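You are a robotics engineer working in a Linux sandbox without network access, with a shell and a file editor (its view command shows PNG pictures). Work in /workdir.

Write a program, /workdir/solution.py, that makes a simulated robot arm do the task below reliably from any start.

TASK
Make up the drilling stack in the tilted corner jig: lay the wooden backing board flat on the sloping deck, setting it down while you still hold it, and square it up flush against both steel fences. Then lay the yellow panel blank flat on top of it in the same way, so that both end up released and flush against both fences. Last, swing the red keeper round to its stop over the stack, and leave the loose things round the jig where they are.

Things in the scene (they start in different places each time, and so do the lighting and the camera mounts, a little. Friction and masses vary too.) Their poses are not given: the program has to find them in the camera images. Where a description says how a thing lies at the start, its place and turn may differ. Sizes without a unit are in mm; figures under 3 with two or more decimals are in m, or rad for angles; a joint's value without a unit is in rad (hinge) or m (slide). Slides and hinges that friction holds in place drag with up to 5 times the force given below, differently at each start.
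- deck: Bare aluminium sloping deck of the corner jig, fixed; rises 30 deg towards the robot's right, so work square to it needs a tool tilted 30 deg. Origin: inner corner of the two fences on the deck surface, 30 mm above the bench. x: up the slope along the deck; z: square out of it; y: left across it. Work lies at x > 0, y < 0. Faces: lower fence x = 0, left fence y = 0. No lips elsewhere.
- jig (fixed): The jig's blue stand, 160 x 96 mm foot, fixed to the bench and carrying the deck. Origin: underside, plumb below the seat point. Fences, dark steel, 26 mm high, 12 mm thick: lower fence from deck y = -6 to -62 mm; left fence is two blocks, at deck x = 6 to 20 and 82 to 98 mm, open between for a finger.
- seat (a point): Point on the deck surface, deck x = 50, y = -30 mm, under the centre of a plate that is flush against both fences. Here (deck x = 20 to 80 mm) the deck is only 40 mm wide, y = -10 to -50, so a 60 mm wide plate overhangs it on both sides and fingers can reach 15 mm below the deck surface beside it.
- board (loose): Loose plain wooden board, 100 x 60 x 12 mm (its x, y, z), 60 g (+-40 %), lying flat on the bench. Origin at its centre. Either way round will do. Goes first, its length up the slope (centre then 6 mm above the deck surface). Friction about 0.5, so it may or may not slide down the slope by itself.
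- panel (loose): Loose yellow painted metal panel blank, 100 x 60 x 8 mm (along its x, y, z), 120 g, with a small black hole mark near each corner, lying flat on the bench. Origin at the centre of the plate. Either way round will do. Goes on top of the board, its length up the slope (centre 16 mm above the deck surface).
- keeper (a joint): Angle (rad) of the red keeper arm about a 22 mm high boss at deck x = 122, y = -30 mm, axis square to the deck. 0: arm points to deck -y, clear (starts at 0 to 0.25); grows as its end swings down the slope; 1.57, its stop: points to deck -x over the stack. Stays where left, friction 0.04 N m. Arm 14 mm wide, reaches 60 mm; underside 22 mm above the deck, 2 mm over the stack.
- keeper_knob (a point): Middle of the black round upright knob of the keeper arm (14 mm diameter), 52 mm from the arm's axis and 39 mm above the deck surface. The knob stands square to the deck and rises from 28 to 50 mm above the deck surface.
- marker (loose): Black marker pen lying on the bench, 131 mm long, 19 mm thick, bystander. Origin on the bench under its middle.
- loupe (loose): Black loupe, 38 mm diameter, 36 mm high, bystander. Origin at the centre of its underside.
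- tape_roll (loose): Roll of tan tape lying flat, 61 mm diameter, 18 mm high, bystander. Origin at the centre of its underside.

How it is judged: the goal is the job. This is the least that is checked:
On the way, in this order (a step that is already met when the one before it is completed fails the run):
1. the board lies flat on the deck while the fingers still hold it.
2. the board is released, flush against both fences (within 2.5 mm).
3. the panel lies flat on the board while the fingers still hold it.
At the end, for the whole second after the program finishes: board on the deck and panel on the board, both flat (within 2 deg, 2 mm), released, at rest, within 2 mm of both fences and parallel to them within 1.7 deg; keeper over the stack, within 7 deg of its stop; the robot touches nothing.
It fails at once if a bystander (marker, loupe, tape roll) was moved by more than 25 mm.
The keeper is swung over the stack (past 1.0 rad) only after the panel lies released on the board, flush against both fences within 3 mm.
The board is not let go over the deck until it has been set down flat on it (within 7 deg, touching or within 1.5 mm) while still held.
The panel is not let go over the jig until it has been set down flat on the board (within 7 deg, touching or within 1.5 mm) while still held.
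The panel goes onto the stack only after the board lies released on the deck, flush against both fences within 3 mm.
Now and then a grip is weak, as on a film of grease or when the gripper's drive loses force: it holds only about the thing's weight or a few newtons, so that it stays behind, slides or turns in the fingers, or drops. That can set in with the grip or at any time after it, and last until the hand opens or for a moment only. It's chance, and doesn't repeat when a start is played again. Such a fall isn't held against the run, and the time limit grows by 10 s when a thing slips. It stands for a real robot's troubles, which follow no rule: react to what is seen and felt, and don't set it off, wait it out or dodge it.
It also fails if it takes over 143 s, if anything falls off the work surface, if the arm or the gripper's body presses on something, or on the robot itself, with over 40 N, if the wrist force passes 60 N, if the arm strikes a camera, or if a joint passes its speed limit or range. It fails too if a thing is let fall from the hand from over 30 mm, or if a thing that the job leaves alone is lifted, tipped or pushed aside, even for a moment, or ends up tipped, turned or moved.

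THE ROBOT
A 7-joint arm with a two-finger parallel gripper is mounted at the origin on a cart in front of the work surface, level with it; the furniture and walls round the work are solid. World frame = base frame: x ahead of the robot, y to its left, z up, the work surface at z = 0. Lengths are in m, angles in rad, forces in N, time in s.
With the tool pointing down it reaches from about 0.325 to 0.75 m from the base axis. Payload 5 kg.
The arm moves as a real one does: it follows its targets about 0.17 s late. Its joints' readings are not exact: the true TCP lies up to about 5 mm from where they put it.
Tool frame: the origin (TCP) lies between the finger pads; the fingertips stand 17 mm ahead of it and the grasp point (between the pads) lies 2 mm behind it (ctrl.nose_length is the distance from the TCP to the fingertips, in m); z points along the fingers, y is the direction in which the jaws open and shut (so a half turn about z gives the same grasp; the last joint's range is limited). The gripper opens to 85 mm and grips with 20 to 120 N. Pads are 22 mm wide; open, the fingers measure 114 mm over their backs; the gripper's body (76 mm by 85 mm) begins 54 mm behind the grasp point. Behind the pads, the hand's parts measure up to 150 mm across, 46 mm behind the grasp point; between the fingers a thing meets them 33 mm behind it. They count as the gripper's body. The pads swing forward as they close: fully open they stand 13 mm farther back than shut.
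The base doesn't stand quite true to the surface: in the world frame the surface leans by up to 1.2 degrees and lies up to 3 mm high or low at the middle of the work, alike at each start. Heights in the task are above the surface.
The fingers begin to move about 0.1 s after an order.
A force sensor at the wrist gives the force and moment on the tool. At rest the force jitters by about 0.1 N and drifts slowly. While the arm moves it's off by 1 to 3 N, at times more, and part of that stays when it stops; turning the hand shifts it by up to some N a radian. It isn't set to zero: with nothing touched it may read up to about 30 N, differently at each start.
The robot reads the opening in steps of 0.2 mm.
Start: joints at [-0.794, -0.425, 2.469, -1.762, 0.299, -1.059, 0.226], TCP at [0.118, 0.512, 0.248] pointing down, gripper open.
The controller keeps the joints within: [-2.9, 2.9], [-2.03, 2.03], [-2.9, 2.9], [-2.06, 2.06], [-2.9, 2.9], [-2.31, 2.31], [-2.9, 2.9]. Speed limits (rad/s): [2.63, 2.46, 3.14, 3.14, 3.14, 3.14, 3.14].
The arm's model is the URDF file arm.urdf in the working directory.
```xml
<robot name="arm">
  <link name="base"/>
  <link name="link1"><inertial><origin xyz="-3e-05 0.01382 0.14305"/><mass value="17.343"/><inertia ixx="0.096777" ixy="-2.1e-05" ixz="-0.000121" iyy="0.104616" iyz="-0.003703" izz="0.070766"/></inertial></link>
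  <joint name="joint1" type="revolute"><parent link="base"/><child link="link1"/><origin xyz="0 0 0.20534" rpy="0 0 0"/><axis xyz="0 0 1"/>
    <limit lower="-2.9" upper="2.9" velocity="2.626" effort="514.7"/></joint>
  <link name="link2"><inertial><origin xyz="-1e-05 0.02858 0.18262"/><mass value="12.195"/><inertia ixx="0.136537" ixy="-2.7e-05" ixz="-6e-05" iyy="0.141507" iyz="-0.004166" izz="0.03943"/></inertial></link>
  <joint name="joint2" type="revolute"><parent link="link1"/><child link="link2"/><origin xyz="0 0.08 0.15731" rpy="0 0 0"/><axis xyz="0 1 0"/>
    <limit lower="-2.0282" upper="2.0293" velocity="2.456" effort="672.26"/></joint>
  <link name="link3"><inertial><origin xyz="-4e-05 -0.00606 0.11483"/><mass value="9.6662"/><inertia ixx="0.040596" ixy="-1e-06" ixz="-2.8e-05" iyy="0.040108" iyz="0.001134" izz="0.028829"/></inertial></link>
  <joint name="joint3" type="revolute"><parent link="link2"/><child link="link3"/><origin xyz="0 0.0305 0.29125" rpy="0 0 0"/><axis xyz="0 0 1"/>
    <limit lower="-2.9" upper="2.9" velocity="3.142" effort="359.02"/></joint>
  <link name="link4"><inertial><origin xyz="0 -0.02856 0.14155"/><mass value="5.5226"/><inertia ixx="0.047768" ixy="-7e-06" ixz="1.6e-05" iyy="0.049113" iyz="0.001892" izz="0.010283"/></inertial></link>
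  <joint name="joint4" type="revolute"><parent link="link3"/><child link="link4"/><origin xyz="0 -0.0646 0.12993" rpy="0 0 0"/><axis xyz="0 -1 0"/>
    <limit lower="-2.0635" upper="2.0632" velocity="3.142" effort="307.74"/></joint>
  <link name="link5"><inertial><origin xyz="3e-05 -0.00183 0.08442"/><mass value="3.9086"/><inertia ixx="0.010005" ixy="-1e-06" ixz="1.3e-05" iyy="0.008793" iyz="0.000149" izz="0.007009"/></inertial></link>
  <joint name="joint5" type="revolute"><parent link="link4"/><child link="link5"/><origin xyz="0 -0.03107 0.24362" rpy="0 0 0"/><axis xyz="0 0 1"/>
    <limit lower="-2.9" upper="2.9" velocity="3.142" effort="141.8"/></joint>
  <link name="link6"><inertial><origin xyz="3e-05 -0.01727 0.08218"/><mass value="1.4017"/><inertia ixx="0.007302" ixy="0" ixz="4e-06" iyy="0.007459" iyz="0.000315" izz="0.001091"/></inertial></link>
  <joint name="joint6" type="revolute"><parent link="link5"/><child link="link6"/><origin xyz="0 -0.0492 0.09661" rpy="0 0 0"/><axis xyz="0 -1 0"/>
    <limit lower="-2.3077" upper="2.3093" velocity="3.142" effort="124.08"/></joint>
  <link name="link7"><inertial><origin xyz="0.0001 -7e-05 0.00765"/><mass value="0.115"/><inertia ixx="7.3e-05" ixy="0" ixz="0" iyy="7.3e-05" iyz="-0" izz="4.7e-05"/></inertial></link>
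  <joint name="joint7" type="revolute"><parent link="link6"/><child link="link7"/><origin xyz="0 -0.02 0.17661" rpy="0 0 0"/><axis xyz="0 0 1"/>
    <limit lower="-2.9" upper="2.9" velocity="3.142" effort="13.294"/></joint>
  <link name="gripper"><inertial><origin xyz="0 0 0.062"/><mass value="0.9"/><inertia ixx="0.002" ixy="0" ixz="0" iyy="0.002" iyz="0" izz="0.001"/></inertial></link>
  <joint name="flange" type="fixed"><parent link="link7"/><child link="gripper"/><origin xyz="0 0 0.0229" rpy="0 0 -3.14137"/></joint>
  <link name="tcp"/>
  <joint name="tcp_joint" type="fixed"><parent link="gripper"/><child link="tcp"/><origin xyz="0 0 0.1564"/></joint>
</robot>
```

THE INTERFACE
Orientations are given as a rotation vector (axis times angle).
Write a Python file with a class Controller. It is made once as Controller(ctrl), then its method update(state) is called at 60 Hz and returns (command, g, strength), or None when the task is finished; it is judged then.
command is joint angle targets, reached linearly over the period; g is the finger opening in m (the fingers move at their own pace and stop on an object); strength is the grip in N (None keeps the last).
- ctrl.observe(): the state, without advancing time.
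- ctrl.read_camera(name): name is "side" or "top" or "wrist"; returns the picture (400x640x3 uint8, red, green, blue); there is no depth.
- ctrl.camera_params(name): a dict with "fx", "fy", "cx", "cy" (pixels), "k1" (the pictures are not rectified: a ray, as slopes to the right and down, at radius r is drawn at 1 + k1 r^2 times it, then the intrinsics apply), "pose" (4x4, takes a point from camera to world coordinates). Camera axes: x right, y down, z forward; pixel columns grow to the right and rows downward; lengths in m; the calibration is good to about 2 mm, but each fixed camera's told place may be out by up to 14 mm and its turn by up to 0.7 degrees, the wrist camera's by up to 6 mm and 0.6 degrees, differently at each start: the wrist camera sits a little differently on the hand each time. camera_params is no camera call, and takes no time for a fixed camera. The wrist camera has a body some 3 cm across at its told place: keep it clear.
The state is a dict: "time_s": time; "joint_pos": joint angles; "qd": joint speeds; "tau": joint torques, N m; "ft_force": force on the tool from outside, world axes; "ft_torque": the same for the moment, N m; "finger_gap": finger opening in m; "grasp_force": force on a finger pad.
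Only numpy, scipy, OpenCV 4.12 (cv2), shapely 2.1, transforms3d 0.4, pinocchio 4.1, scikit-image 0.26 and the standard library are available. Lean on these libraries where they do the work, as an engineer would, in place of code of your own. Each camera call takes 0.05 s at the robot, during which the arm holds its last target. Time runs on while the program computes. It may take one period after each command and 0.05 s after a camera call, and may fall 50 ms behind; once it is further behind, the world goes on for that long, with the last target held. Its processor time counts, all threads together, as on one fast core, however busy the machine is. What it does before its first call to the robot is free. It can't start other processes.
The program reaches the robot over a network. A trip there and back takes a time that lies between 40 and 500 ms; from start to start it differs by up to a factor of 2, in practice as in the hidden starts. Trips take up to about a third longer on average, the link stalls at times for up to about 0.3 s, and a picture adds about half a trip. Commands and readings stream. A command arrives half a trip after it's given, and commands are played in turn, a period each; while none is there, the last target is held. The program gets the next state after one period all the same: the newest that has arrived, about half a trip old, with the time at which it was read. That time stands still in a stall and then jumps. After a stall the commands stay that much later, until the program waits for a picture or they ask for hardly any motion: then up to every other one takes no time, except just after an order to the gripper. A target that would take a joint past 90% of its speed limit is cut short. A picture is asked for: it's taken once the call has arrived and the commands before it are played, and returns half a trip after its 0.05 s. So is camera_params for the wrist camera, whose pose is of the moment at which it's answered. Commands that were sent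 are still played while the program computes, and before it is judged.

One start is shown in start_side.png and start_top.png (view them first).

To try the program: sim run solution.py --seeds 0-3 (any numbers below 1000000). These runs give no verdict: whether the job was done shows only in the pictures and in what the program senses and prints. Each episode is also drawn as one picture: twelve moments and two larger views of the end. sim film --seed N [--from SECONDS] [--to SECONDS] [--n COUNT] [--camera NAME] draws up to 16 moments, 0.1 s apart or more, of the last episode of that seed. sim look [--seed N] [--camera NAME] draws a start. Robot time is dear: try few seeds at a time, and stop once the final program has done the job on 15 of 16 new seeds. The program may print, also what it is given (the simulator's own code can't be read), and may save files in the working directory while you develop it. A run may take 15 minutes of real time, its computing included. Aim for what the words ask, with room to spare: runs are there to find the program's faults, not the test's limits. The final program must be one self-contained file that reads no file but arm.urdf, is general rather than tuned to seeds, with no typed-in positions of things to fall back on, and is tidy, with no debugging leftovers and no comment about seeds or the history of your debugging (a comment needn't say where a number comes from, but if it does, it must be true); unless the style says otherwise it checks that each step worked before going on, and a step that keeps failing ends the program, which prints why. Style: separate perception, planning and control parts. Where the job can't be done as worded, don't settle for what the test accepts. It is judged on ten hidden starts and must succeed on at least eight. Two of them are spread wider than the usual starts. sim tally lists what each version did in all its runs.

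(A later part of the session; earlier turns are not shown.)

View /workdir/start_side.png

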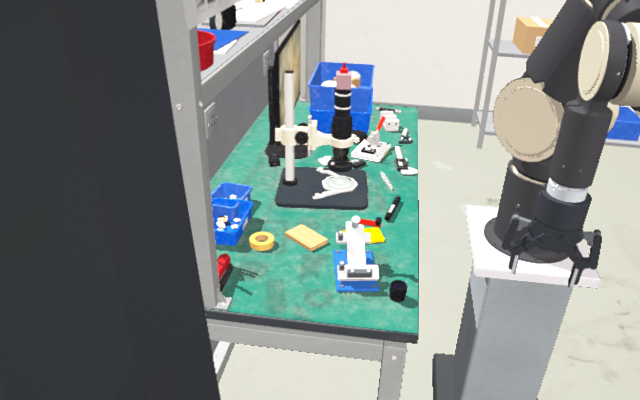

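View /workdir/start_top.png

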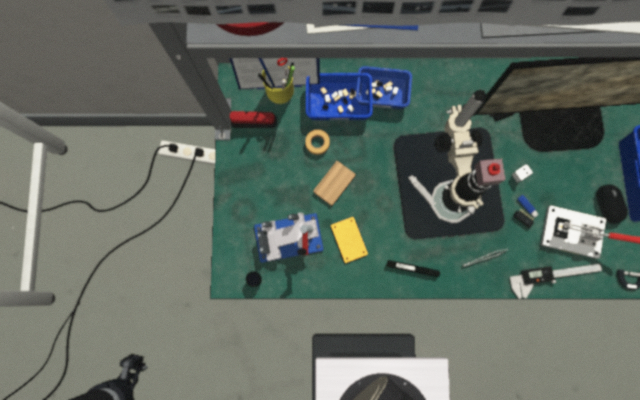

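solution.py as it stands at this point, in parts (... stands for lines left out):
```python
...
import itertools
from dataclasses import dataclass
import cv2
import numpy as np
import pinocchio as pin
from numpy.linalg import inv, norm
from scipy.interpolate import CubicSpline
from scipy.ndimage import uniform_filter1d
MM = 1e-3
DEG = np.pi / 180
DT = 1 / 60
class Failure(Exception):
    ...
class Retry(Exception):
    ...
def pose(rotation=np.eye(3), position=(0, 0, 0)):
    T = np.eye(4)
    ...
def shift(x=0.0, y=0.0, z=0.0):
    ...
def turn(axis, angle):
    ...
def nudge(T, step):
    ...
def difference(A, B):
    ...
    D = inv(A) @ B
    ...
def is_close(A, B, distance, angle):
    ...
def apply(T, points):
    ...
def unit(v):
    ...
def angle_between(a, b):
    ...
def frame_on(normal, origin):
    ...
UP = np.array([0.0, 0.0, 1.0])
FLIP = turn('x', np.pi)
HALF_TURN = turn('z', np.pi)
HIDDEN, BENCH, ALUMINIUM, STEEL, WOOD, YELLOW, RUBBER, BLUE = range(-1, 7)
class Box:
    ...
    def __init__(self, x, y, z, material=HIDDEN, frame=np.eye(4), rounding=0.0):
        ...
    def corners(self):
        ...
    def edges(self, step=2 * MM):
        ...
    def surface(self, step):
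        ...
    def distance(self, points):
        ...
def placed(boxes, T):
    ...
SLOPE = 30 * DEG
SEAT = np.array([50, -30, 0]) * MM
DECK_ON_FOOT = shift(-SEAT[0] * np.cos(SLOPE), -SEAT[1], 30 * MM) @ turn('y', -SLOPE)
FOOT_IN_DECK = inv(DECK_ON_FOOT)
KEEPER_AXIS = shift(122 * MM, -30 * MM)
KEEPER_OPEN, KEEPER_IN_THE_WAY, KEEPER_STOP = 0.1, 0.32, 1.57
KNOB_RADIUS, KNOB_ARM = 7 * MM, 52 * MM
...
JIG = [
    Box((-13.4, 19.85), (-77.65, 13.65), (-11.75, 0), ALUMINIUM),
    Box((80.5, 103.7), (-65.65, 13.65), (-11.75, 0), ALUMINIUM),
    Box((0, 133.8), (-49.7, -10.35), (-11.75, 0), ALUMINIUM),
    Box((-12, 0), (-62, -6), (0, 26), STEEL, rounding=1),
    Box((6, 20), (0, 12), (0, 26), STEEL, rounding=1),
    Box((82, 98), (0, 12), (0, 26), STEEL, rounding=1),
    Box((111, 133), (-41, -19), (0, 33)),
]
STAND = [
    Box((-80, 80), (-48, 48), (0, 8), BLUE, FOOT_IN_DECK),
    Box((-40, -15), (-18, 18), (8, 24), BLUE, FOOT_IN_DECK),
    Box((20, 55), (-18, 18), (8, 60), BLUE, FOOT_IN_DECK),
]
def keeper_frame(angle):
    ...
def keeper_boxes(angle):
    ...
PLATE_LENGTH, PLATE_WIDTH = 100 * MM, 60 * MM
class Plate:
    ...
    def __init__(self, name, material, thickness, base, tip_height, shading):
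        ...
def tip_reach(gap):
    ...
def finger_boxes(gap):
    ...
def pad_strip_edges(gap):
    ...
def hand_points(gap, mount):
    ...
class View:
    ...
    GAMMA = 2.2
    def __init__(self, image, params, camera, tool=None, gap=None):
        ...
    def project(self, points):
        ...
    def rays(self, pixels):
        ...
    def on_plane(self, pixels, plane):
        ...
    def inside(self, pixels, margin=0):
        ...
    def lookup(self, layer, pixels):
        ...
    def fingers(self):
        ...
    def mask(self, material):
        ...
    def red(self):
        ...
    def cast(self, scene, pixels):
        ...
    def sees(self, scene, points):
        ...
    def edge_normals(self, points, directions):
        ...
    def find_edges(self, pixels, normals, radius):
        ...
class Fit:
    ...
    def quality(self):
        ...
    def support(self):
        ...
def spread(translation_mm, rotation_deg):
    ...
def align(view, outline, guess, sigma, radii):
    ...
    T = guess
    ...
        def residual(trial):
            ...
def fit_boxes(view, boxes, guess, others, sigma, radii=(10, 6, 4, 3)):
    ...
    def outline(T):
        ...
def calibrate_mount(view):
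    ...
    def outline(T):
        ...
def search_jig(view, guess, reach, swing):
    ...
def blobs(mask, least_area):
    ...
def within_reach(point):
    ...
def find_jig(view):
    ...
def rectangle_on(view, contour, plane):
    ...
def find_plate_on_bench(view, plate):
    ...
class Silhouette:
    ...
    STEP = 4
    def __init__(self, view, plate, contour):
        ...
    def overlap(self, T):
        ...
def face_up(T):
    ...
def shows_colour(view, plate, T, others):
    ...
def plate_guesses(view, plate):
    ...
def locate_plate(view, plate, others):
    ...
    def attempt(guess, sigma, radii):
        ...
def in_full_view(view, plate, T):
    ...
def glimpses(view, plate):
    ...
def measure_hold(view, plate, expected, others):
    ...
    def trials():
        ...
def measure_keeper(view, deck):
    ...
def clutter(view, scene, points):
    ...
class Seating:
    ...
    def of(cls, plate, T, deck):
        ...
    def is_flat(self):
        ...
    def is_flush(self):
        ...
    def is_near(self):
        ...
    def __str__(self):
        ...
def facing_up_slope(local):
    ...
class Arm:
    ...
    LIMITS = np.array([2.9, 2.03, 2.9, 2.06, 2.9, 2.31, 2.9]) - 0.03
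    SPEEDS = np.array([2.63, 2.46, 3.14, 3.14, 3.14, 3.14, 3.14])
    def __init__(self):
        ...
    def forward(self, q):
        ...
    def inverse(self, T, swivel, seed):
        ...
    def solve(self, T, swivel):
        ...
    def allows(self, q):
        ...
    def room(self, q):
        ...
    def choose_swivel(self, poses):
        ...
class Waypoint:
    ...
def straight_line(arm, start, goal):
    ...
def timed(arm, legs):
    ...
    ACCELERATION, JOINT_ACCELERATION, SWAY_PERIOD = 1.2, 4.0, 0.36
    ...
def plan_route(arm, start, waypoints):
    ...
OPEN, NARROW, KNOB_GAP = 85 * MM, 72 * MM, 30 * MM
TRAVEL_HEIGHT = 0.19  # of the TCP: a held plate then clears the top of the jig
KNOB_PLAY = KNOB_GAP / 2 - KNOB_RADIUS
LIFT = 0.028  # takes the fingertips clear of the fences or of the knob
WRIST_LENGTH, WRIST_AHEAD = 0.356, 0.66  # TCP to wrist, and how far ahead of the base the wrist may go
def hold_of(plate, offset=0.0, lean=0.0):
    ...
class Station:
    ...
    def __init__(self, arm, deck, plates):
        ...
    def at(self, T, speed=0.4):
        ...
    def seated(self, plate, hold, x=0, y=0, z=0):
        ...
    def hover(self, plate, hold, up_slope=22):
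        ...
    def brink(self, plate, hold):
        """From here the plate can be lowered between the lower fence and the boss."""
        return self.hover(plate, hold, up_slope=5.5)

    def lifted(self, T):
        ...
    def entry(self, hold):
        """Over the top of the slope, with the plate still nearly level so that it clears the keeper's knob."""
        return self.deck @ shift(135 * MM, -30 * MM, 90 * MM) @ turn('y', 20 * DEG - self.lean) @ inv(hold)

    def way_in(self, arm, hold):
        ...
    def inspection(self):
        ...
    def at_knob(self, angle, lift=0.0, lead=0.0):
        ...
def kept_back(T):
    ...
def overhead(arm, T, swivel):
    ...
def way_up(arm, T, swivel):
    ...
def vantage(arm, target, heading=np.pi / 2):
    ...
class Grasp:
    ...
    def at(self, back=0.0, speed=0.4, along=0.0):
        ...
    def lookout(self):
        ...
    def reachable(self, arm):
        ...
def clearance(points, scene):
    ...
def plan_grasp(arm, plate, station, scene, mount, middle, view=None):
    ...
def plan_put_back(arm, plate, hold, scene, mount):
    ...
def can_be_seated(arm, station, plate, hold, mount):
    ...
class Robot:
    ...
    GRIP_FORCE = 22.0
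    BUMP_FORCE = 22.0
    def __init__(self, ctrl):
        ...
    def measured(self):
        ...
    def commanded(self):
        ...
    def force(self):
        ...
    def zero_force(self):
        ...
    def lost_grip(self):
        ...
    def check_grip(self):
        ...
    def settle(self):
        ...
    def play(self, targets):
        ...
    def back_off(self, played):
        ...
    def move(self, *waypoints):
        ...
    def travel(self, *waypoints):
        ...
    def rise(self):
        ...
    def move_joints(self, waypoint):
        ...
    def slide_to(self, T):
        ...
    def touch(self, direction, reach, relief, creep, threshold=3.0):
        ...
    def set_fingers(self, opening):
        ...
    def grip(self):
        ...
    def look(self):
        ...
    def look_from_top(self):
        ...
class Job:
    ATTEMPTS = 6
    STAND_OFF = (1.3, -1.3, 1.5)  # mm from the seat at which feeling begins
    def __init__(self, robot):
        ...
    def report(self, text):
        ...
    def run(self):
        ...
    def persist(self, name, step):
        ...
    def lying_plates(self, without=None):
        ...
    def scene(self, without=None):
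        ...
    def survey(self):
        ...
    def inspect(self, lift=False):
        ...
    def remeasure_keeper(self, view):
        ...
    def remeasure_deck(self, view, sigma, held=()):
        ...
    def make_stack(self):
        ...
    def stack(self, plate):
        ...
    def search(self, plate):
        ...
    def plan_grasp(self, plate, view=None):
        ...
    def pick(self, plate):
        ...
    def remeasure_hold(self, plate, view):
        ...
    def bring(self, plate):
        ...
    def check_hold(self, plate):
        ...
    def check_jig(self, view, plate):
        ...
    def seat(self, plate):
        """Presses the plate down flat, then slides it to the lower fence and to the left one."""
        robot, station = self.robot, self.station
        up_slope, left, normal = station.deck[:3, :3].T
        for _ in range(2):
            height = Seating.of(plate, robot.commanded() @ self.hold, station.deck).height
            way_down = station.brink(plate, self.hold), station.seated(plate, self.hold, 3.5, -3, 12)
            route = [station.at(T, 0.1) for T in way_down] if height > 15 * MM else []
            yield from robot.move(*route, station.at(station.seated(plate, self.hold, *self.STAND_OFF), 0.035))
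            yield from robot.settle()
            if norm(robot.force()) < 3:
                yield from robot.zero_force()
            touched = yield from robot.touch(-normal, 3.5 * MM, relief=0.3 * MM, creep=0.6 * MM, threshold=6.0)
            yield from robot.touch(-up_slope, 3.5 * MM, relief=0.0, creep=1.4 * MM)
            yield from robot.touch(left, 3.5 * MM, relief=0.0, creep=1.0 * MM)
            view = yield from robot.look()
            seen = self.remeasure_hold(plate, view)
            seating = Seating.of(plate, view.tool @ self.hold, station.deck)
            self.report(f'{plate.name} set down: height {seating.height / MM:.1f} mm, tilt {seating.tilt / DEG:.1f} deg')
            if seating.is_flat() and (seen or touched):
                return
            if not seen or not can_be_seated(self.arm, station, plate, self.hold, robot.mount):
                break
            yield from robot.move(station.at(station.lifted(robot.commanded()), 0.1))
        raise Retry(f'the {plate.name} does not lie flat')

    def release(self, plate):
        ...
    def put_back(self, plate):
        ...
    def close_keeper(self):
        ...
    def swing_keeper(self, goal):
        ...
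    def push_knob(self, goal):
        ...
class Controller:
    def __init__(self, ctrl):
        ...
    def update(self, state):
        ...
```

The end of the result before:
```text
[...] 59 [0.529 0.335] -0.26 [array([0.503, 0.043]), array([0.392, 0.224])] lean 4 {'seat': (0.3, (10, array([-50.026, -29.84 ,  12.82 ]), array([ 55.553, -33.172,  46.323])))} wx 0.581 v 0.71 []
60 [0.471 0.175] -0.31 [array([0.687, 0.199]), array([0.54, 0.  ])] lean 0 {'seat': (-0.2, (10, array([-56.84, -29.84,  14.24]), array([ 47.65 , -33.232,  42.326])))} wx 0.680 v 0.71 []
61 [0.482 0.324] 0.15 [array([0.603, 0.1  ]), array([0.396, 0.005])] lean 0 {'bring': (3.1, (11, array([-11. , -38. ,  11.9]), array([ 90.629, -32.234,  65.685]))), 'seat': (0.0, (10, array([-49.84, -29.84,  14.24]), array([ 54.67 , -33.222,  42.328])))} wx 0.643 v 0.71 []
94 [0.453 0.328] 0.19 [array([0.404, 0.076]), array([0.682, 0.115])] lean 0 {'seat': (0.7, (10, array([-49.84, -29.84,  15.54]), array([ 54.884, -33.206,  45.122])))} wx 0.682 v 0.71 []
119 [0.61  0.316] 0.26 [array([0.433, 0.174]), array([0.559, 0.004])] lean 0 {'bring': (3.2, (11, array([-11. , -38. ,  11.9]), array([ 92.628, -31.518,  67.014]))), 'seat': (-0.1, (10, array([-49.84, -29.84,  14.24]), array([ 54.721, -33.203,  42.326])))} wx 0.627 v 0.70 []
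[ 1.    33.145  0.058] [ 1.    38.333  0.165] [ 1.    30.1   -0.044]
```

```bash
cd /workdir; sed -i 's/shift(135 \* MM, -30 \* MM, 90 \* MM)/shift(132 * MM, -28 * MM, 98 * MM)/; s/up_slope=22/up_slope=18/; s/up_slope=5.5/up_slope=3.5/; s/-3.5, 39 - /-3.5, 38 - /; s/self.hold, 3.5, -3, 12)/self.hold, 3, -3, 14)/' solution.py; OMP_NUM_THREADS=1 python off.py "range(160)"
```

```text
0 [0.54  0.224] -0.32 [array([0.671, 0.188]), array([0.647, 0.008])] lean 0 {'bring': (3.2, (6, array([-49.84 ,   9.947,  15.54 ]), array([ 68. , -33.5,  51.7])))} wx 0.671 v 0.71 []
1 [0.513 0.36 ] -0.24 [array([0.675, 0.072]), array([0.398, 0.173])] lean 4 {'bring': (3.2, (6, array([-50.026,   9.947,  12.82 ]), array([ 68.83 , -33.5  ,  52.438])))} wx 0.653 v 0.71 []
2 [0.458 0.23 ] 0.26 [array([0.446, 0.013]), array([0.587, 0.129])] lean 0 {'bring': (3.2, (6, array([-49.84,   0.  ,  15.54]), array([ 68. , -33.5,  51.7])))} wx 0.611 v 0.71 []
3 [0.419 0.217] 0.25 [array([0.565, 0.022]), array([0.682, 0.069])] lean 0 {'bring': (3.2, (6, array([-56.84,   0.  ,  15.54]), array([ 61. , -33.5,  51.7])))} wx 0.679 v 0.71 []
4 [0.607 0.272] 0.38 [array([0.414, 0.14 ]), array([0.631, 0.04 ])] lean 0 {'bring': (3.2, (6, array([-49.84,   0.  ,  15.54]), array([ 68. , -33.5,  51.7])))} wx 0.659 v 0.71 []
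5 [0.577 0.332] 0.04 [array([0.476, 0.012]), array([0.69, 0.15])] lean 4 {'bring': (3.2, (6, array([-49.748,   0.   ,   4.576]), array([ 71.281, -33.5  ,  54.27 ])))} wx 0.680 v 0.71 []
6 [0.518 0.239] -0.07 [array([0.592, 0.076]), array([0.427, 0.012])] lean 0 {'bring': (3.2, (6, array([-49.84,   0.  ,  15.54]), array([ 68. , -33.5,  51.7])))} wx 0.610 v 0.71 []
7 [0.538 0.349] 0.23 [array([0.458, 0.069]), array([0.665, 0.145])] lean 0 {'bring': (3.2, (6, array([-49.84 ,   9.947,  15.54 ]), array([ 68. , -33.5,  51.7])))} wx 0.665 v 0.71 []
8 [0.472 0.367] -0.11 [array([0.627, 0.2  ]), array([0.521, 0.086])] lean 0 {'bring': (3.2, (6, array([-49.84 ,   9.947,  15.54 ]), array([ 68. , -33.5,  51.7])))} wx 0.658 v 0.71 []
9 [0.591 0.227] 0.10 [array([0.392, 0.191]), array([0.628, 0.045])] lean 0 {'bring': (3.2, (6, array([-49.84,   0.  ,  15.54]), array([ 68. , -33.5,  51.7])))} wx 0.661 v 0.71 []
60 [0.471 0.175] -0.31 [array([0.687, 0.199]), array([0.54, 0.  ])] lean 0 {'bring': (3.2, (6, array([-49.84,   0.  ,  15.54]), array([ 68. , -33.5,  51.7]))), 'seat': (0.9, (10, array([-56.84, -29.84,  14.24]), array([ 46.593, -33.289,  44.624])))} wx 0.680 v 0.71 []
61 [0.482 0.324] 0.15 [array([0.603, 0.1  ]), array([0.396, 0.005])] lean 0 {'bring': (3.2, (6, array([-49.84,   0.  ,  15.54]), array([ 68. , -33.5,  51.7])))} wx 0.643 v 0.71 []
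62 [0.534 0.32 ] 0.24 [array([0.476, 0.159]), array([0.64 , 0.147])] lean 0 {'bring': (3.2, (6, array([-49.84,   0.  ,  15.54]), array([ 68. , -33.5,  51.7])))} wx 0.661 v 0.71 []
63 [0.523 0.368] -0.20 [array([0.542, 0.046]), array([0.687, 0.114])] lean 8 {'bring': (3.2, (6, array([-50.075,   9.947,  10.084]), array([ 69.656, -33.5  ,  53.115])))} wx 0.636 v 0.71 []
64 [0.608 0.275] -0.30 [array([0.686, 0.144]), array([0.4  , 0.096])] lean 12 {'bring': (3.2, (6, array([-49.983,   9.947,   7.335]), array([ 70.474, -33.5  ,  53.727])))} wx 0.653 v 0.71 []
65 [0.41  0.274] -0.07 [array([0.474, 0.01 ]), array([0.673, 0.114])] lean 0 {'bring': (3.2, (6, array([-49.84,   0.  ,  15.54]), array([ 68. , -33.5,  51.7])))} wx 0.673 v 0.71 []
66 [0.603 0.309] -0.30 [array([0.577, 0.109]), array([0.421, 0.101])] lean 16 {'bring': (3.2, (6, array([-49.748,   9.947,   4.576]), array([ 71.28 , -33.5  ,  54.271])))} wx 0.668 v 0.71 []
67 [0.491 0.195] 0.04 [array([0.664, 0.051]), array([0.635, 0.196])] lean 0 {'bring': (3.2, (6, array([-49.84,   0.  ,  15.54]), array([ 68. , -33.5,  51.7])))} wx 0.664 v 0.71 []
68 [0.507 0.34 ] 0.16 [array([0.429, 0.121]), array([0.674, 0.125])] lean 0 {'bring': (3.2, (6, array([-49.84 ,   9.947,  15.54 ]), array([ 68. , -33.5,  51.7])))} wx 0.674 v 0.71 []
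69 [0.528 0.275] 0.30 [array([0.61, 0.11]), array([0.476, 0.126])] lean 0 {'bring': (3.2, (6, array([-49.84,   0.  ,  15.54]), array([ 68. , -33.5,  51.7])))} wx 0.627 v 0.71 []
90 [0.482 0.306] 0.04 [array([0.39, 0.03]), array([0.664, 0.028])] lean 0 {'bring': (3.2, (6, array([-49.84,   0.  ,  15.54]), array([ 68. , -33.5,  51.7])))} wx 0.664 v 0.71 []
91 [0.462 0.352] 0.26 [array([0.562, 0.044]), array([0.656, 0.11 ])] lean 0 {'bring': (3.2, (6, array([-49.84,   0.  ,  15.54]), array([ 68. , -33.5,  51.7])))} wx 0.661 v 0.71 []
92 [0.532 0.185] -0.09 [array([0.49 , 0.009]), array([0.688, 0.18 ])] lean 0 {'bring': (3.2, (6, array([-56.84,   0.  ,  15.54]), array([ 61. , -33.5,  51.7])))} wx 0.681 v 0.71 []
93 [0.617 0.279] -0.01 [array([0.682, 0.101]), array([0.4  , 0.225])] lean 4 {'bring': (3.2, (6, array([-50.026,   9.947,  12.82 ]), array([ 68.83 , -33.5  ,  52.438])))} wx 0.679 v 0.71 []
94 [0.453 0.328] 0.19 [array([0.404, 0.076]), array([0.682, 0.115])] lean 0 {'bring': (3.2, (6, array([-49.84,   0.  ,  15.54]), array([ 68. , -33.5,  51.7])))} wx 0.682 v 0.71 []
95 [0.519 0.353] -0.18 [array([0.504, 0.094]), array([0.637, 0.128])] lean 4 {'bring': (3.2, (6, array([-50.026,   9.947,  12.82 ]), array([ 68.83 , -33.5  ,  52.438])))} wx 0.644 v 0.71 []
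96 [0.56  0.317] 0.06 [array([0.537, 0.122]), array([0.418, 0.221])] lean 0 {'bring': (3.2, (6, array([-49.84 ,   9.947,  15.54 ]), array([ 68. , -33.5,  51.7])))} wx 0.578 v 0.71 []
97 [0.548 0.256] 0.04 [array([0.684, 0.041]), array([0.4  , 0.011])] lean 0 {'bring': (3.2, (6, array([-49.84,   0.  ,  15.54]), array([ 68. , -33.5,  51.7])))} wx 0.684 v 0.71 []
98 [0.608 0.34 ] -0.30 [array([0.477, 0.02 ]), array([0.669, 0.153])] lean 20 {'bring': (3.2, (6, array([-49.366,   9.947,   1.81 ]), array([ 72.07 , -33.5  ,  54.744])))} wx 0.636 v 0.71 []
99 [0.511 0.283] 0.03 [array([0.682, 0.141]), array([0.476, 0.128])] lean 0 {'bring': (3.2, (6, array([-49.84,   0.  ,  15.54]), array([ 68. , -33.5,  51.7])))} wx 0.682 v 0.71 []
120 [0.588 0.181] -0.16 [array([0.583, 0.008]), array([0.426, 0.201])] lean 0 {'bring': (3.2, (6, array([-49.84 ,   9.947,  15.54 ]), array([ 68. , -33.5,  51.7])))} wx 0.634 v 0.71 []
121 [0.539 0.23 ] 0.27 [array([0.399, 0.179]), array([0.673, 0.096])] lean 0 {'bring': (3.2, (6, array([-49.84,   0.  ,  15.54]), array([ 68. , -33.5,  51.7])))} wx 0.673 v 0.71 []
122 [0.582 0.205] -0.07 [array([0.622, 0.017]), array([0.42 , 0.019])] lean 0 {'bring': (3.2, (6, array([-49.84 ,   9.947,  15.54 ]), array([ 68. , -33.5,  51.7])))} wx 0.656 v 0.71 []
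123 [0.55  0.181] -0.18 [array([0.445, 0.04 ]), array([0.667, 0.064])] lean 0 {'bring': (3.2, (6, array([-49.84,   0.  ,  15.54]), array([ 68. , -33.5,  51.7])))} wx 0.667 v 0.71 []
124 [0.573 0.327] 0.38 [array([0.614, 0.151]), array([0.444, 0.135])] lean 0 {'bring': (3.2, (6, array([-49.84,   0.  ,  15.54]), array([ 68. , -33.5,  51.7])))} wx 0.652 v 0.71 []
125 [0.587 0.269] -0.06 [array([0.444, 0.023]), array([0.456, 0.181])] lean 0 {'bring': (3.2, (6, array([-42.84 ,   9.947,  15.54 ]), array([ 75. , -33.5,  51.7])))} wx 0.614 v 0.71 []
126 [0.401 0.358] -0.30 [array([0.684, 0.028]), array([0.635, 0.216])] lean 0 {'bring': (3.2, (6, array([-49.84 ,   9.947,  15.54 ]), array([ 68. , -33.5,  51.7])))} wx 0.678 v 0.71 []
127 [0.414 0.212] -0.13 [array([0.663, 0.073]), array([0.571, 0.187])] lean 0 {'bring': (3.2, (6, array([-49.84,   0.  ,  15.54]), array([ 68. , -33.5,  51.7])))} wx 0.663 v 0.71 []
128 [0.545 0.264] -0.02 [array([0.511, 0.018]), array([0.68 , 0.124])] lean 0 {'bring': (3.2, (6, array([-49.84 ,   9.947,  15.54 ]), array([ 68. , -33.5,  51.7])))} wx 0.680 v 0.71 []
129 [0.485 0.217] 0.32 [array([0.658, 0.179]), array([0.476, 0.045])] lean 0 {'bring': (3.2, (6, array([-49.84,   0.  ,  15.54]), array([ 68. , -33.5,  51.7])))} wx 0.661 v 0.71 []
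10 [0.61  0.212] 0.27 [array([0.435, 0.118]), array([0.67 , 0.033])] lean 0 {'bring': (3.2, (6, array([-49.84,   0.  ,  15.54]), array([ 68. , -33.5,  51.7])))} wx 0.670 v 0.71 []
11 [0.428 0.27 ] 0.10 [array([0.399, 0.034]), array([0.577, 0.085])] lean 0 {'bring': (3.2, (6, array([-49.84,   0.  ,  15.54]), array([ 68. , -33.5,  51.7])))} wx 0.617 v 0.71 []
12 [0.455 0.359] -0.21 [array([0.444, 0.08 ]), array([0.591, 0.026])] lean 0 {'bring': (3.2, (6, array([-49.84 ,   9.947,  15.54 ]), array([ 68. , -33.5,  51.7])))} wx 0.624 v 0.71 []
13 [0.59  0.341] 0.26 [array([0.468, 0.018]), array([0.685, 0.066])] lean 0 {'bring': (3.2, (6, array([-63.84 ,   9.947,  15.54 ]), array([ 54. , -33.5,  51.7])))} wx 0.680 v 0.71 []
14 [0.583 0.242] 0.18 [array([0.542, 0.053]), array([0.681, 0.069])] lean 0 {'bring': (3.2, (6, array([-49.84,   0.  ,  15.54]), array([ 68. , -33.5,  51.7])))} wx 0.681 v 0.71 []
15 [0.552 0.333] -0.09 [array([0.403, 0.131]), array([0.606, 0.079])] lean 4 {'bring': (3.2, (6, array([-50.026,   9.947,  12.82 ]), array([ 68.83 , -33.5  ,  52.438])))} wx 0.661 v 0.71 []
16 [0.525 0.256] -0.28 [array([0.652, 0.196]), array([0.631, 0.043])] lean 0 {'bring': (3.2, (6, array([-49.84 ,   9.947,  15.54 ]), array([ 68. , -33.5,  51.7])))} wx 0.661 v 0.71 []
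17 [0.586 0.202] 0.07 [array([0.5  , 0.049]), array([0.415, 0.229])] lean 0 {'bring': (3.2, (6, array([-49.84,   0.  ,  15.54]), array([ 68. , -33.5,  51.7])))} wx 0.601 v 0.71 []
18 [0.488 0.313] -0.14 [array([0.583, 0.133]), array([0.427, 0.072])] lean 0 {'bring': (3.2, (6, array([-49.84 ,   9.947,  15.54 ]), array([ 68. , -33.5,  51.7])))} wx 0.623 v 0.71 []
19 [0.492 0.355] -0.14 [array([0.408, 0.071]), array([0.624, 0.124])] lean 0 {'bring': (3.2, (6, array([-49.84 ,   9.947,  15.54 ]), array([ 68. , -33.5,  51.7])))} wx 0.640 v 0.71 []
40 [0.561 0.309] 0.36 [array([0.408, 0.159]), array([0.533, 0.078])] lean 0 {'bring': (3.2, (6, array([-49.84,   0.  ,  15.54]), array([ 68. , -33.5,  51.7])))} wx 0.579 v 0.71 []
41 [0.61  0.324] -0.26 [array([0.543, 0.139]), array([0.659, 0.052])] lean 16 {'bring': (3.2, (6, array([-49.748,   9.947,   4.576]), array([ 71.281, -33.5  ,  54.271])))} wx 0.643 v 0.71 []
42 [0.57  0.258] 0.29 [array([0.599, 0.022]), array([0.458, 0.128])] lean 0 {'bring': (3.2, (6, array([-42.84,   0.  ,  15.54]), array([ 75. , -33.5,  51.7])))} wx 0.639 v 0.71 []
43 [0.544 0.179] -0.33 [array([0.391, 0.071]), array([0.674, 0.136])] lean 0 {'bring': (3.2, (6, array([-49.84 ,   9.947,  15.54 ]), array([ 68. , -33.5,  51.7]))), 'seat': (0.8, (10, array([-49.84, -29.84,  15.54]), array([ 53.596, -33.22 ,  45.663])))} wx 0.674 v 0.71 []
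44 [0.427 0.222] -0.05 [array([0.681, 0.037]), array([0.575, 0.22 ])] lean 0 {'bring': (3.2, (6, array([-49.84,   0.  ,  15.54]), array([ 68. , -33.5,  51.7])))} wx 0.681 v 0.71 []
45 [0.526 0.276] 0.22 [array([0.634, 0.117]), array([0.436, 0.024])] lean 0 {'bring': (3.2, (6, array([-49.84,   0.  ,  15.54]), array([ 68. , -33.5,  51.7])))} wx 0.641 v 0.71 []
46 [0.599 0.185] -0.15 [array([0.628, 0.013]), array([0.403, 0.06 ])] lean 0 {'bring': (3.2, (6, array([-49.84 ,   9.947,  15.54 ]), array([ 68. , -33.5,  51.7])))} wx 0.646 v 0.71 []
47 [0.563 0.321] -0.00 [array([0.421, 0.222]), array([0.52 , 0.071])] lean 0 {'bring': (3.2, (6, array([-49.84 ,   9.947,  15.54 ]), array([ 68. , -33.5,  51.7])))} wx 0.586 v 0.71 []
48 [0.485 0.289] 0.04 [array([0.598, 0.15 ]), array([0.453, 0.024])] lean 0 {'bring': (3.2, (6, array([-49.84,   0.  ,  15.54]), array([ 68. , -33.5,  51.7])))} wx 0.625 v 0.71 []
49 [0.48  0.289] -0.06 [array([0.577, 0.151]), array([0.561, 0.004])] lean 0 {'bring': (3.2, (6, array([-49.84,   0.  ,  15.54]), array([ 68. , -33.5,  51.7])))} wx 0.618 v 0.71 []
80 [0.562 0.174] -0.32 [array([0.67 , 0.037]), array([0.553, 0.009])] lean 0 {'bring': (3.2, (6, array([-49.84 ,   9.947,  15.54 ]), array([ 68. , -33.5,  51.7])))} wx 0.670 v 0.71 []
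81 [0.496 0.212] 0.33 [array([0.53 , 0.022]), array([0.663, 0.01 ])] lean 0 {'bring': (3.2, (6, array([-49.84,   0.  ,  15.54]), array([ 68. , -33.5,  51.7])))} wx 0.663 v 0.71 []
82 [0.619 0.341] -0.19 [array([0.684, 0.094]), array([0.457, 0.07 ])] lean 20 {'bring': (3.2, (6, array([-49.366,   9.947,   1.81 ]), array([ 72.07 , -33.5  ,  54.744])))} wx 0.640 v 0.70 []
83 [0.47  0.179] 0.12 [array([0.656, 0.094]), array([0.561, 0.008])] lean 0 {'bring': (3.2, (6, array([-49.84,   0.  ,  15.54]), array([ 68. , -33.5,  51.7])))} wx 0.661 v 0.71 []
84 [0.561 0.35 ] 0.21 [array([0.655, 0.052]), array([0.515, 0.071])] lean 0 {'bring': (3.2, (6, array([-49.84 ,   9.947,  15.54 ]), array([ 68. , -33.5,  51.7])))} wx 0.656 v 0.71 []
85 [0.41  0.264] -0.00 [array([0.533, 0.202]), array([0.548, 0.033])] lean 0 {'bring': (3.2, (6, array([-49.84,   0.  ,  15.54]), array([ 68. , -33.5,  51.7])))} wx 0.588 v 0.71 []
86 [0.535 0.205] 0.11 [array([0.678, 0.03 ]), array([0.493, 0.034])] lean 0 {'bring': (3.2, (6, array([-49.84,   0.  ,  15.54]), array([ 68. , -33.5,  51.7])))} wx 0.678 v 0.71 []
87 [0.526 0.327] -0.22 [array([0.534, 0.098]), array([0.404, 0.02 ])] lean 0 {'bring': (3.2, (6, array([-49.84 ,   9.947,  15.54 ]), array([ 68. , -33.5,  51.7])))} wx 0.576 v 0.71 []
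88 [0.445 0.311] 0.17 [array([0.597, 0.152]), array([0.442, 0.072])] lean 0 {'bring': (3.2, (6, array([-49.84,   0.  ,  15.54]), array([ 68. , -33.5,  51.7])))} wx 0.626 v 0.71 []
89 [0.527 0.324] 0.20 [array([0.396, 0.124]), array([0.623, 0.152])] lean 0 {'bring': (3.2, (6, array([-49.84,   0.  ,  15.54]), array([ 68. , -33.5,  51.7])))} wx 0.635 v 0.71 []
130 [0.5   0.186] -0.12 [array([0.599, 0.04 ]), array([0.645, 0.127])] lean 0 {'bring': (3.2, (6, array([-49.84,   0.  ,  15.54]), array([ 68. , -33.5,  51.7])))} wx 0.661 v 0.71 []
131 [0.542 0.29 ] 0.05 [array([0.435, 0.019]), array([0.658, 0.133])] lean 0 {'bring': (3.2, (6, array([-49.84 ,   9.947,  15.54 ]), array([ 68. , -33.5,  51.7])))} wx 0.661 v 0.71 []
132 [0.431 0.331] 0.21 [array([0.655, 0.192]), array([0.675, 0.001])] lean 0 {'bring': (3.2, (6, array([-49.84,   0.  ,  15.54]), array([ 68. , -33.5,  51.7])))} wx 0.675 v 0.71 []
133 [0.615 0.272] -0.08 [array([0.453, 0.143]), array([0.612, 0.062])] lean 8 {'bring': (3.2, (6, array([-50.075,   9.947,  10.084]), array([ 69.656, -33.5  ,  53.115])))} wx 0.669 v 0.71 []
134 [0.613 0.271] 0.06 [array([0.624, 0.07 ]), array([0.493, 0.139])] lean 0 {'bring': (3.2, (6, array([-49.84 ,   9.947,  15.54 ]), array([ 68. , -33.5,  51.7])))} wx 0.646 v 0.71 []
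135 [0.521 0.226] 0.33 [array([0.686, 0.051]), array([0.537, 0.048])] lean 0 {'bring': (3.2, (6, array([-49.84,   0.  ,  15.54]), array([ 68. , -33.5,  51.7])))} wx 0.681 v 0.71 []
136 [0.428 0.184] -0.26 [array([0.674, 0.049]), array([0.578, 0.165])] lean 0 {'bring': (3.2, (6, array([-49.84,   0.  ,  15.54]), array([ 68. , -33.5,  51.7])))} wx 0.674 v 0.71 []
137 [0.589 0.225] -0.03 [array([0.392, 0.225]), array([0.433, 0.112])] lean 0 {'bring': (3.2, (6, array([-49.84 ,   9.947,  15.54 ]), array([ 68. , -33.5,  51.7])))} wx 0.611 v 0.71 []
138 [0.526 0.327] 0.07 [array([0.672, 0.199]), array([0.585, 0.039])] lean 0 {'bring': (3.2, (6, array([-49.84 ,   9.947,  15.54 ]), array([ 68. , -33.5,  51.7])))} wx 0.672 v 0.71 []
139 [0.492 0.286] -0.24 [array([0.621, 0.053]), array([0.418, 0.109])] lean 0 {'bring': (3.2, (6, array([-49.84 ,   9.947,  15.54 ]), array([ 68. , -33.5,  51.7])))} wx 0.649 v 0.71 []
30 [0.452 0.256] -0.28 [array([0.488, 0.025]), array([0.661, 0.09 ])] lean 0 {'bring': (3.2, (6, array([-49.84,   0.  ,  15.54]), array([ 68. , -33.5,  51.7])))} wx 0.661 v 0.71 []
31 [0.599 0.184] 0.15 [array([0.405, 0.041]), array([0.396, 0.194])] lean 0 {'bring': (3.2, (6, array([-49.84,   0.  ,  15.54]), array([ 68. , -33.5,  51.7])))} wx 0.613 v 0.71 []
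32 [0.435 0.284] -0.07 [array([0.68 , 0.154]), array([0.528, 0.073])] lean 0 {'bring': (3.2, (6, array([-49.84,   0.  ,  15.54]), array([ 68. , -33.5,  51.7])))} wx 0.680 v 0.71 []
33 [0.498 0.284] 0.33 [array([0.617, 0.125]), array([0.424, 0.079])] lean 0 {'bring': (3.2, (6, array([-49.84,   0.  ,  15.54]), array([ 68. , -33.5,  51.7])))} wx 0.618 v 0.71 []
34 [0.401 0.344] -0.17 [array([0.585, 0.111]), array([0.679, 0.21 ])] lean 0 {'bring': (3.2, (6, array([-49.84 ,   9.947,  15.54 ]), array([ 68. , -33.5,  51.7])))} wx 0.679 v 0.71 []
35 [0.474 0.262] 0.35 [array([0.674, 0.022]), array([0.661, 0.187])] lean 0 {'bring': (3.2, (6, array([-49.84,   0.  ,  15.54]), array([ 68. , -33.5,  51.7])))} wx 0.674 v 0.71 []
36 [0.44 0.25] 0.32 [array([0.433, 0.076]), array([0.587, 0.215])] lean 0 {'bring': (3.2, (6, array([-49.84,   0.  ,  15.54]), array([ 68. , -33.5,  51.7])))} wx 0.596 v 0.71 []
37 [0.555 0.302] -0.30 [array([0.601, 0.073]), array([0.463, 0.03 ])] lean 4 {'bring': (3.2, (6, array([-50.026,   9.947,  12.82 ]), array([ 68.83 , -33.5  ,  52.438])))} wx 0.661 v 0.71 []
38 [0.507 0.22 ] 0.19 [array([0.641, 0.114]), array([0.535, 0.031])] lean 0 {'bring': (3.2, (6, array([-49.84,   0.  ,  15.54]), array([ 68. , -33.5,  51.7])))} wx 0.661 v 0.71 []
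39 [0.51  0.278] -0.25 [array([0.435, 0.053]), array([0.535, 0.13 ])] lean 0 {'bring': (3.2, (6, array([-49.84 ,   9.947,  15.54 ]), array([ 68. , -33.5,  51.7])))} wx 0.580 v 0.71 []
50 [0.573 0.337] 0.06 [array([0.682, 0.054]), array([0.41 , 0.128])] lean 4 {'bring': (3.2, (6, array([-50.026,   9.947,  12.82 ]), array([ 68.83 , -33.5  ,  52.438])))} wx 0.667 v 0.71 []
51 [0.607 0.231] -0.16 [array([0.457, 0.181]), array([0.687, 0.049])] lean 0 {'bring': (3.2, (6, array([-56.84 ,   9.947,  15.54 ]), array([ 61. , -33.5,  51.7])))} wx 0.681 v 0.71 []
52 [0.535 0.285] 0.04 [array([0.392, 0.127]), array([0.509, 0.004])] lean 0 {'bring': (3.2, (6, array([-49.84 ,   9.947,  15.54 ]), array([ 68. , -33.5,  51.7])))} wx 0.551 v 0.71 []
53 [0.402 0.314] -0.10 [array([0.67 , 0.024]), array([0.636, 0.159])] lean 0 {'bring': (3.2, (6, array([-49.84,   0.  ,  15.54]), array([ 68. , -33.5,  51.7])))} wx 0.670 v 0.71 []
54 [0.449 0.274] -0.29 [array([0.563, 0.02 ]), array([0.669, 0.109])] lean 0 {'bring': (3.2, (6, array([-49.84,   0.  ,  15.54]), array([ 68. , -33.5,  51.7])))} wx 0.669 v 0.71 []
55 [0.583 0.344] -0.19 [array([0.459, 0.113]), array([0.681, 0.135])] lean 12 {'bring': (3.2, (6, array([-49.983,   9.947,   7.335]), array([ 70.474, -33.5  ,  53.727])))} wx 0.613 v 0.71 []
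56 [0.56  0.173] 0.39 [array([0.468, 0.007]), array([0.653, 0.015])] lean 0 {'bring': (3.2, (6, array([-49.84 ,   9.947,  15.54 ]), array([ 68. , -33.5,  51.7]))), 'seat': (0.9, (10, array([-49.84, -29.84,  15.54]), array([ 53.748, -33.229,  45.898])))} wx 0.661 v 0.71 []
57 [0.551 0.264] 0.28 [array([0.492, 0.091]), array([0.584, 0.016])] lean 0 {'bring': (3.2, (6, array([-49.84,   0.  ,  15.54]), array([ 68. , -33.5,  51.7])))} wx 0.585 v 0.71 []
58 [0.468 0.346] -0.17 [array([0.482, 0.032]), array([0.668, 0.123])] lean 0 {'bring': (3.2, (6, array([-49.84 ,   9.947,  15.54 ]), array([ 68. , -33.5,  51.7])))} wx 0.668 v 0.71 []
59 [0.529 0.335] -0.26 [array([0.503, 0.043]), array([0.392, 0.224])] lean 4 {'bring': (3.2, (6, array([-50.026,   9.947,  12.82 ]), array([ 68.83 , -33.5  ,  52.438])))} wx 0.581 v 0.71 []
100 [0.584 0.289] -0.13 [array([0.403, 0.224]), array([0.621, 0.114])] lean 4 {'bring': (3.2, (6, array([-50.026,   9.947,  12.82 ]), array([ 68.83 , -33.5  ,  52.438])))} wx 0.661 v 0.71 []
101 [0.608 0.242] 0.24 [array([0.567, 0.068]), array([0.457, 0.185])] lean 0 {'bring': (3.2, (6, array([-49.84,   0.  ,  15.54]), array([ 68. , -33.5,  51.7])))} wx 0.623 v 0.71 []
102 [0.435 0.287] 0.27 [array([0.657, 0.13 ]), array([0.463, 0.025])] lean 0 {'bring': (3.2, (6, array([-49.84,   0.  ,  15.54]), array([ 68. , -33.5,  51.7])))} wx 0.661 v 0.71 []
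103 [0.469 0.215] -0.21 [array([0.648, 0.197]), array([0.424, 0.058])] lean 0 {'bring': (3.2, (6, array([-49.84,   0.  ,  15.54]), array([ 68. , -33.5,  51.7])))} wx 0.661 v 0.71 []
104 [0.584 0.308] -0.19 [array([0.428, 0.086]), array([0.611, 0.095])] lean 8 {'bring': (3.2, (6, array([-50.075,   9.947,  10.084]), array([ 69.656, -33.5  ,  53.115])))} wx 0.619 v 0.71 []
105 [0.54  0.368] -0.28 [array([0.542, 0.091]), array([0.467, 0.212])] lean 12 {'bring': (3.2, (6, array([-49.983,   9.947,   7.335]), array([ 70.474, -33.5  ,  53.727])))} wx 0.581 v 0.71 []
106 [0.616 0.178] -0.26 [array([0.488, 0.044]), array([0.407, 0.146])] lean 0 {'bring': (3.2, (6, array([-49.84,   0.  ,  15.54]), array([ 68. , -33.5,  51.7])))} wx 0.673 v 0.71 []
107 [0.543 0.266] 0.03 [array([0.61 , 0.113]), array([0.402, 0.025])] lean 0 {'bring': (3.2, (6, array([-49.84 ,   9.947,  15.54 ]), array([ 68. , -33.5,  51.7])))} wx 0.646 v 0.71 []
108 [0.588 0.296] -0.26 [array([0.495, 0.055]), array([0.657, 0.122])] lean 8 {'bring': (3.2, (6, array([-50.075,   9.947,  10.084]), array([ 69.656, -33.5  ,  53.115])))} wx 0.671 v 0.71 []
109 [0.52  0.338] 0.21 [array([0.489, 0.138]), array([0.59 , 0.048])] lean 0 {'bring': (3.2, (6, array([-49.84 ,   9.947,  15.54 ]), array([ 68. , -33.5,  51.7])))} wx 0.593 v 0.71 []
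140 [0.547 0.294] 0.18 [array([0.457, 0.139]), array([0.684, 0.023])] lean 0 {'bring': (3.2, (6, array([-49.84,   0.  ,  15.54]), array([ 68. , -33.5,  51.7])))} wx 0.684 v 0.71 []
141 [0.562 0.369] -0.35 [array([0.444, 0.124]), array([0.623, 0.169])] lean 16 {'bring': (3.2, (6, array([-49.748,   9.947,   4.576]), array([ 71.281, -33.5  ,  54.271])))} wx 0.603 v 0.71 []
142 [0.405 0.191] 0.14 [array([0.678, 0.177]), array([0.637, 0.012])] lean 0 {'bring': (3.2, (6, array([-49.84,   0.  ,  15.54]), array([ 68. , -33.5,  51.7])))} wx 0.678 v 0.71 []
143 [0.491 0.365] 0.03 [array([0.586, 0.163]), array([0.506, 0.027])] lean 0 {'bring': (3.2, (6, array([-49.84 ,   9.947,  15.54 ]), array([ 68. , -33.5,  51.7])))} wx 0.616 v 0.71 []
144 [0.574 0.182] -0.13 [array([0.418, 0.068]), array([0.684, 0.009])] lean 0 {'bring': (3.2, (6, array([-56.84 ,   9.947,  15.54 ]), array([ 61. , -33.5,  51.7]))), 'seat': (0.9, (10, array([-56.84, -29.84,  15.54]), array([ 46.73 , -33.231,  45.899])))} wx 0.678 v 0.71 []
145 [0.532 0.224] 0.30 [array([0.663, 0.065]), array([0.398, 0.116])] lean 0 {'bring': (3.2, (6, array([-49.84,   0.  ,  15.54]), array([ 68. , -33.5,  51.7])))} wx 0.663 v 0.71 []
146 [0.576 0.246] -0.03 [array([0.424, 0.166]), array([0.529, 0.01 ])] lean 0 {'bring': (3.2, (6, array([-49.84 ,   9.947,  15.54 ]), array([ 68. , -33.5,  51.7])))} wx 0.598 v 0.71 []
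147 [0.618 0.326] 0.12 [array([0.42, 0.16]), array([0.391, 0.   ])] lean 8 {'bring': (3.2, (6, array([-50.075,   9.947,  10.084]), array([ 69.656, -33.5  ,  53.115])))} wx 0.632 v 0.70 []
148 [0.54 0.28] 0.20 [array([0.591, 0.089]), array([0.411, 0.214])] lean 0 {'bring': (3.2, (6, array([-49.983,   0.   ,   7.335]), array([ 70.474, -33.5  ,  53.727])))} wx 0.629 v 0.71 []
149 [0.418 0.222] -0.18 [array([0.612, 0.105]), array([0.537, 0.228])] lean 0 {'bring': (3.2, (6, array([-49.84,   0.  ,  15.54]), array([ 68. , -33.5,  51.7])))} wx 0.612 v 0.71 []
20 [0.462 0.262] -0.26 [array([0.547, 0.094]), array([0.685, 0.067])] lean 0 {'bring': (3.2, (6, array([-56.84,   0.  ,  15.54]), array([ 61. , -33.5,  51.7])))} wx 0.679 v 0.71 []
21 [0.572 0.291] 0.18 [array([0.417, 0.145]), array([0.517, 0.026])] lean 0 {'bring': (3.2, (6, array([-49.84 ,   9.947,  15.54 ]), array([ 68. , -33.5,  51.7])))} wx 0.586 v 0.71 []
22 [0.481 0.21 ] -0.28 [array([0.645, 0.193]), array([0.446, 0.015])] lean 0 {'bring': (3.2, (6, array([-49.84,   0.  ,  15.54]), array([ 68. , -33.5,  51.7])))} wx 0.661 v 0.71 []
23 [0.553 0.298] -0.25 [array([0.424, 0.15 ]), array([0.672, 0.003])] lean 4 {'bring': (3.2, (6, array([-57.009,   9.947,  12.332]), array([ 61.83 , -33.5  ,  52.438])))} wx 0.681 v 0.71 []
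24 [0.473 0.251] 0.08 [array([0.652, 0.02 ]), array([0.636, 0.164])] lean 0 {'bring': (3.2, (6, array([-49.84,   0.  ,  15.54]), array([ 68. , -33.5,  51.7])))} wx 0.661 v 0.71 []
25 [0.435 0.17 ] -0.19 [array([0.5, 0. ]), array([0.687, 0.181])] lean 0 {'bring': (3.2, (6, array([-63.84,   0.  ,  15.54]), array([ 54. , -33.5,  51.7])))} wx 0.677 v 0.71 []
26 [0.508 0.217] -0.30 [array([0.58 , 0.039]), array([0.665, 0.168])] lean 0 {'bring': (3.2, (6, array([-49.84 ,   9.947,  15.54 ]), array([ 68. , -33.5,  51.7])))} wx 0.665 v 0.71 []
27 [0.554 0.233] -0.26 [array([0.393, 0.046]), array([0.673, 0.093])] lean 0 {'bring': (3.2, (6, array([-49.84 ,   9.947,  15.54 ]), array([ 68. , -33.5,  51.7])))} wx 0.673 v 0.71 []
28 [0.587 0.347] 0.22 [array([0.4  , 0.012]), array([0.653, 0.219])] lean 0 {'bring': (1.9, (11, array([-11. , -38. ,  11.9]), array([ 92.831, -31.579,  60.338])))} wx 0.667 v 0.71 []
29 [0.411 0.271] 0.04 [array([0.47, 0.03]), array([0.685, 0.198])] lean 0 {'bring': (3.2, (6, array([-56.84,   0.  ,  15.54]), array([ 61. , -33.5,  51.7])))} wx 0.680 v 0.71 []
70 [0.484 0.315] -0.11 [array([0.68, 0.17]), array([0.452, 0.001])] lean 0 {'bring': (3.2, (6, array([-49.84 ,   9.947,  15.54 ]), array([ 68. , -33.5,  51.7])))} wx 0.680 v 0.71 []
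71 [0.456 0.276] 0.22 [array([0.58 , 0.047]), array([0.679, 0.122])] lean 0 {'bring': (3.2, (6, array([-49.84,   0.  ,  15.54]), array([ 68. , -33.5,  51.7])))} wx 0.679 v 0.71 []
72 [0.584 0.171] -0.18 [array([0.424, 0.165]), array([0.654, 0.015])] lean 0 {'bring': (3.2, (6, array([-49.84 ,   9.947,  15.54 ]), array([ 68. , -33.5,  51.7])))} wx 0.661 v 0.71 []
73 [0.508 0.231] -0.15 [array([0.686, 0.051]), array([0.395, 0.035])] lean 0 {'bring': (3.2, (6, array([-49.84,   0.  ,  15.54]), array([ 68. , -33.5,  51.7])))} wx 0.679 v 0.71 []
74 [0.597 0.274] 0.16 [array([0.591, 0.13 ]), array([0.391, 0.172])] lean 0 {'bring': (3.2, (6, array([-49.84 ,   9.947,  15.54 ]), array([ 68. , -33.5,  51.7])))} wx 0.614 v 0.71 []
75 [0.447 0.201] 0.15 [array([0.595, 0.215]), array([0.397, 0.032])] lean 0 {'bring': (3.2, (6, array([-49.84,   0.  ,  15.54]), array([ 68. , -33.5,  51.7])))} wx 0.596 v 0.71 []
76 [0.577 0.367] 0.16 [array([0.606, 0.018]), array([0.487, 0.064])] lean 8 {'bring': (3.2, (6, array([-50.075,   9.947,  10.084]), array([ 69.656, -33.5  ,  53.115])))} wx 0.643 v 0.71 []
77 [0.573 0.28 ] -0.17 [array([0.49 , 0.073]), array([0.63 , 0.021])] lean 0 {'bring': (3.2, (6, array([-49.84 ,   9.947,  15.54 ]), array([ 68. , -33.5,  51.7])))} wx 0.663 v 0.71 []
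78 [0.492 0.353] 0.04 [array([0.641, 0.086]), array([0.592, 0.196])] lean 0 {'bring': (3.2, (6, array([-49.84 ,   9.947,  15.54 ]), array([ 68. , -33.5,  51.7])))} wx 0.661 v 0.71 []
79 [0.602 0.184] 0.34 [array([0.401, 0.02 ]), array([0.407, 0.202])] lean 0 {'bring': (3.2, (6, array([-49.84,   0.  ,  15.54]), array([ 68. , -33.5,  51.7])))} wx 0.620 v 0.71 []
110 [0.605 0.272] 0.18 [array([0.541, 0.055]), array([0.411, 0.162])] lean 0 {'bring': (3.2, (6, array([-49.84 ,   9.947,  15.54 ]), array([ 68. , -33.5,  51.7])))} wx 0.619 v 0.71 []
111 [0.434 0.204] 0.03 [array([0.587, 0.177]), array([0.672, 0.07 ])] lean 0 {'bring': (3.2, (6, array([-49.84,   0.  ,  15.54]), array([ 68. , -33.5,  51.7])))} wx 0.672 v 0.71 []
112 [0.426 0.339] 0.25 [array([0.395, 0.018]), array([0.638, 0.06 ])] lean 0 {'bring': (3.2, (6, array([-49.84,   0.  ,  15.54]), array([ 68. , -33.5,  51.7])))} wx 0.654 v 0.71 []
113 [0.416 0.2  ] -0.24 [array([0.573, 0.106]), array([0.452, 0.021])] lean 0 {'bring': (3.2, (6, array([-49.84,   0.  ,  15.54]), array([ 68. , -33.5,  51.7])))} wx 0.614 v 0.71 []
114 [0.56  0.198] -0.02 [array([0.423, 0.037]), array([0.688, 0.026])] lean 0 {'bring': (3.2, (6, array([-49.983,   0.   ,   7.335]), array([ 70.474, -33.5  ,  53.727])))} wx 0.675 v 0.71 []
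115 [0.555 0.291] 0.06 [array([0.636, 0.   ]), array([0.52 , 0.035])] lean 0 {'bring': (3.2, (6, array([-49.84 ,   9.947,  15.54 ]), array([ 68. , -33.5,  51.7])))} wx 0.637 v 0.71 []
116 [0.438 0.345] 0.37 [array([0.675, 0.117]), array([0.48 , 0.126])] lean 0 {'bring': (3.2, (6, array([-49.84,   0.  ,  15.54]), array([ 68. , -33.5,  51.7])))} wx 0.675 v 0.71 []
117 [0.593 0.202] 0.10 [array([0.391, 0.203]), array([0.532, 0.023])] lean 0 {'bring': (3.2, (6, array([-49.84,   0.  ,  15.54]), array([ 68. , -33.5,  51.7])))} wx 0.607 v 0.71 []
118 [0.605 0.358] -0.14 [array([0.455, 0.122]), array([0.653, 0.017])] lean 20 {'bring': (3.2, (6, array([-49.366,   9.947,   1.81 ]), array([ 72.07 , -33.5  ,  54.744])))} wx 0.622 v 0.70 []
119 [0.61  0.316] 0.26 [array([0.433, 0.174]), array([0.559, 0.004])] lean 0 {'bring': (3.2, (6, array([-49.84 ,   9.947,  15.54 ]), array([ 68. , -33.5,  51.7])))} wx 0.627 v 0.70 []
150 [0.401 0.356] 0.24 [array([0.49 , 0.158]), array([0.637, 0.025])] lean 0 {'bring': (3.2, (6, array([-49.84,   0.  ,  15.54]), array([ 68. , -33.5,  51.7])))} wx 0.652 v 0.71 []
151 [0.508 0.242] 0.18 [array([0.532, 0.008]), array([0.685, 0.159])] lean 0 {'bring': (3.2, (6, array([-56.84,   0.  ,  15.54]), array([ 61. , -33.5,  51.7])))} wx 0.679 v 0.71 []
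152 [0.448 0.222] -0.31 [array([0.552, 0.125]), array([0.664, 0.086])] lean 0 {'bring': (3.2, (6, array([-49.84,   0.  ,  15.54]), array([ 68. , -33.5,  51.7])))} wx 0.664 v 0.71 []
153 [0.606 0.279] -0.27 [array([0.647, 0.088]), array([0.506, 0.134])] lean 12 {'bring': (3.2, (6, array([-49.983,   9.947,   7.335]), array([ 70.474, -33.5  ,  53.727])))} wx 0.645 v 0.71 []
154 [0.528 0.302] -0.20 [array([0.456, 0.093]), array([0.646, 0.103])] lean 0 {'bring': (3.2, (6, array([-49.84 ,   9.947,  15.54 ]), array([ 68. , -33.5,  51.7])))} wx 0.661 v 0.71 []
155 [0.469 0.336] -0.08 [array([0.583, 0.057]), array([0.414, 0.039])] lean 0 {'bring': (3.2, (6, array([-49.84 ,   9.947,  15.54 ]), array([ 68. , -33.5,  51.7])))} wx 0.584 v 0.71 []
156 [0.431 0.171] -0.28 [array([0.67 , 0.169]), array([0.52 , 0.045])] lean 0 {'bring': (3.2, (6, array([-49.84,   0.  ,  15.54]), array([ 68. , -33.5,  51.7])))} wx 0.670 v 0.71 []
157 [0.458 0.342] -0.05 [array([0.449, 0.076]), array([0.588, 0.048])] lean 0 {'bring': (3.2, (6, array([-49.84 ,   9.947,  15.54 ]), array([ 68. , -33.5,  51.7])))} wx 0.626 v 0.71 []
158 [0.613 0.326] 0.10 [array([0.568, 0.171]), array([0.543, 0.014])] lean 8 {'bring': (3.2, (6, array([-50.075,   9.947,  10.084]), array([ 69.656, -33.5  ,  53.115])))} wx 0.627 v 0.70 []
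159 [0.578 0.285] -0.08 [array([0.491, 0.023]), array([0.62 , 0.054])] lean 0 {'bring': (3.2, (6, array([-49.84 ,   9.947,  15.54 ]), array([ 68. , -33.5,  51.7])))} wx 0.632 v 0.71 []
[ 1.    33.389  0.058] [ 1.    38.583  0.165] [ 1.    30.383 -0.044]
```

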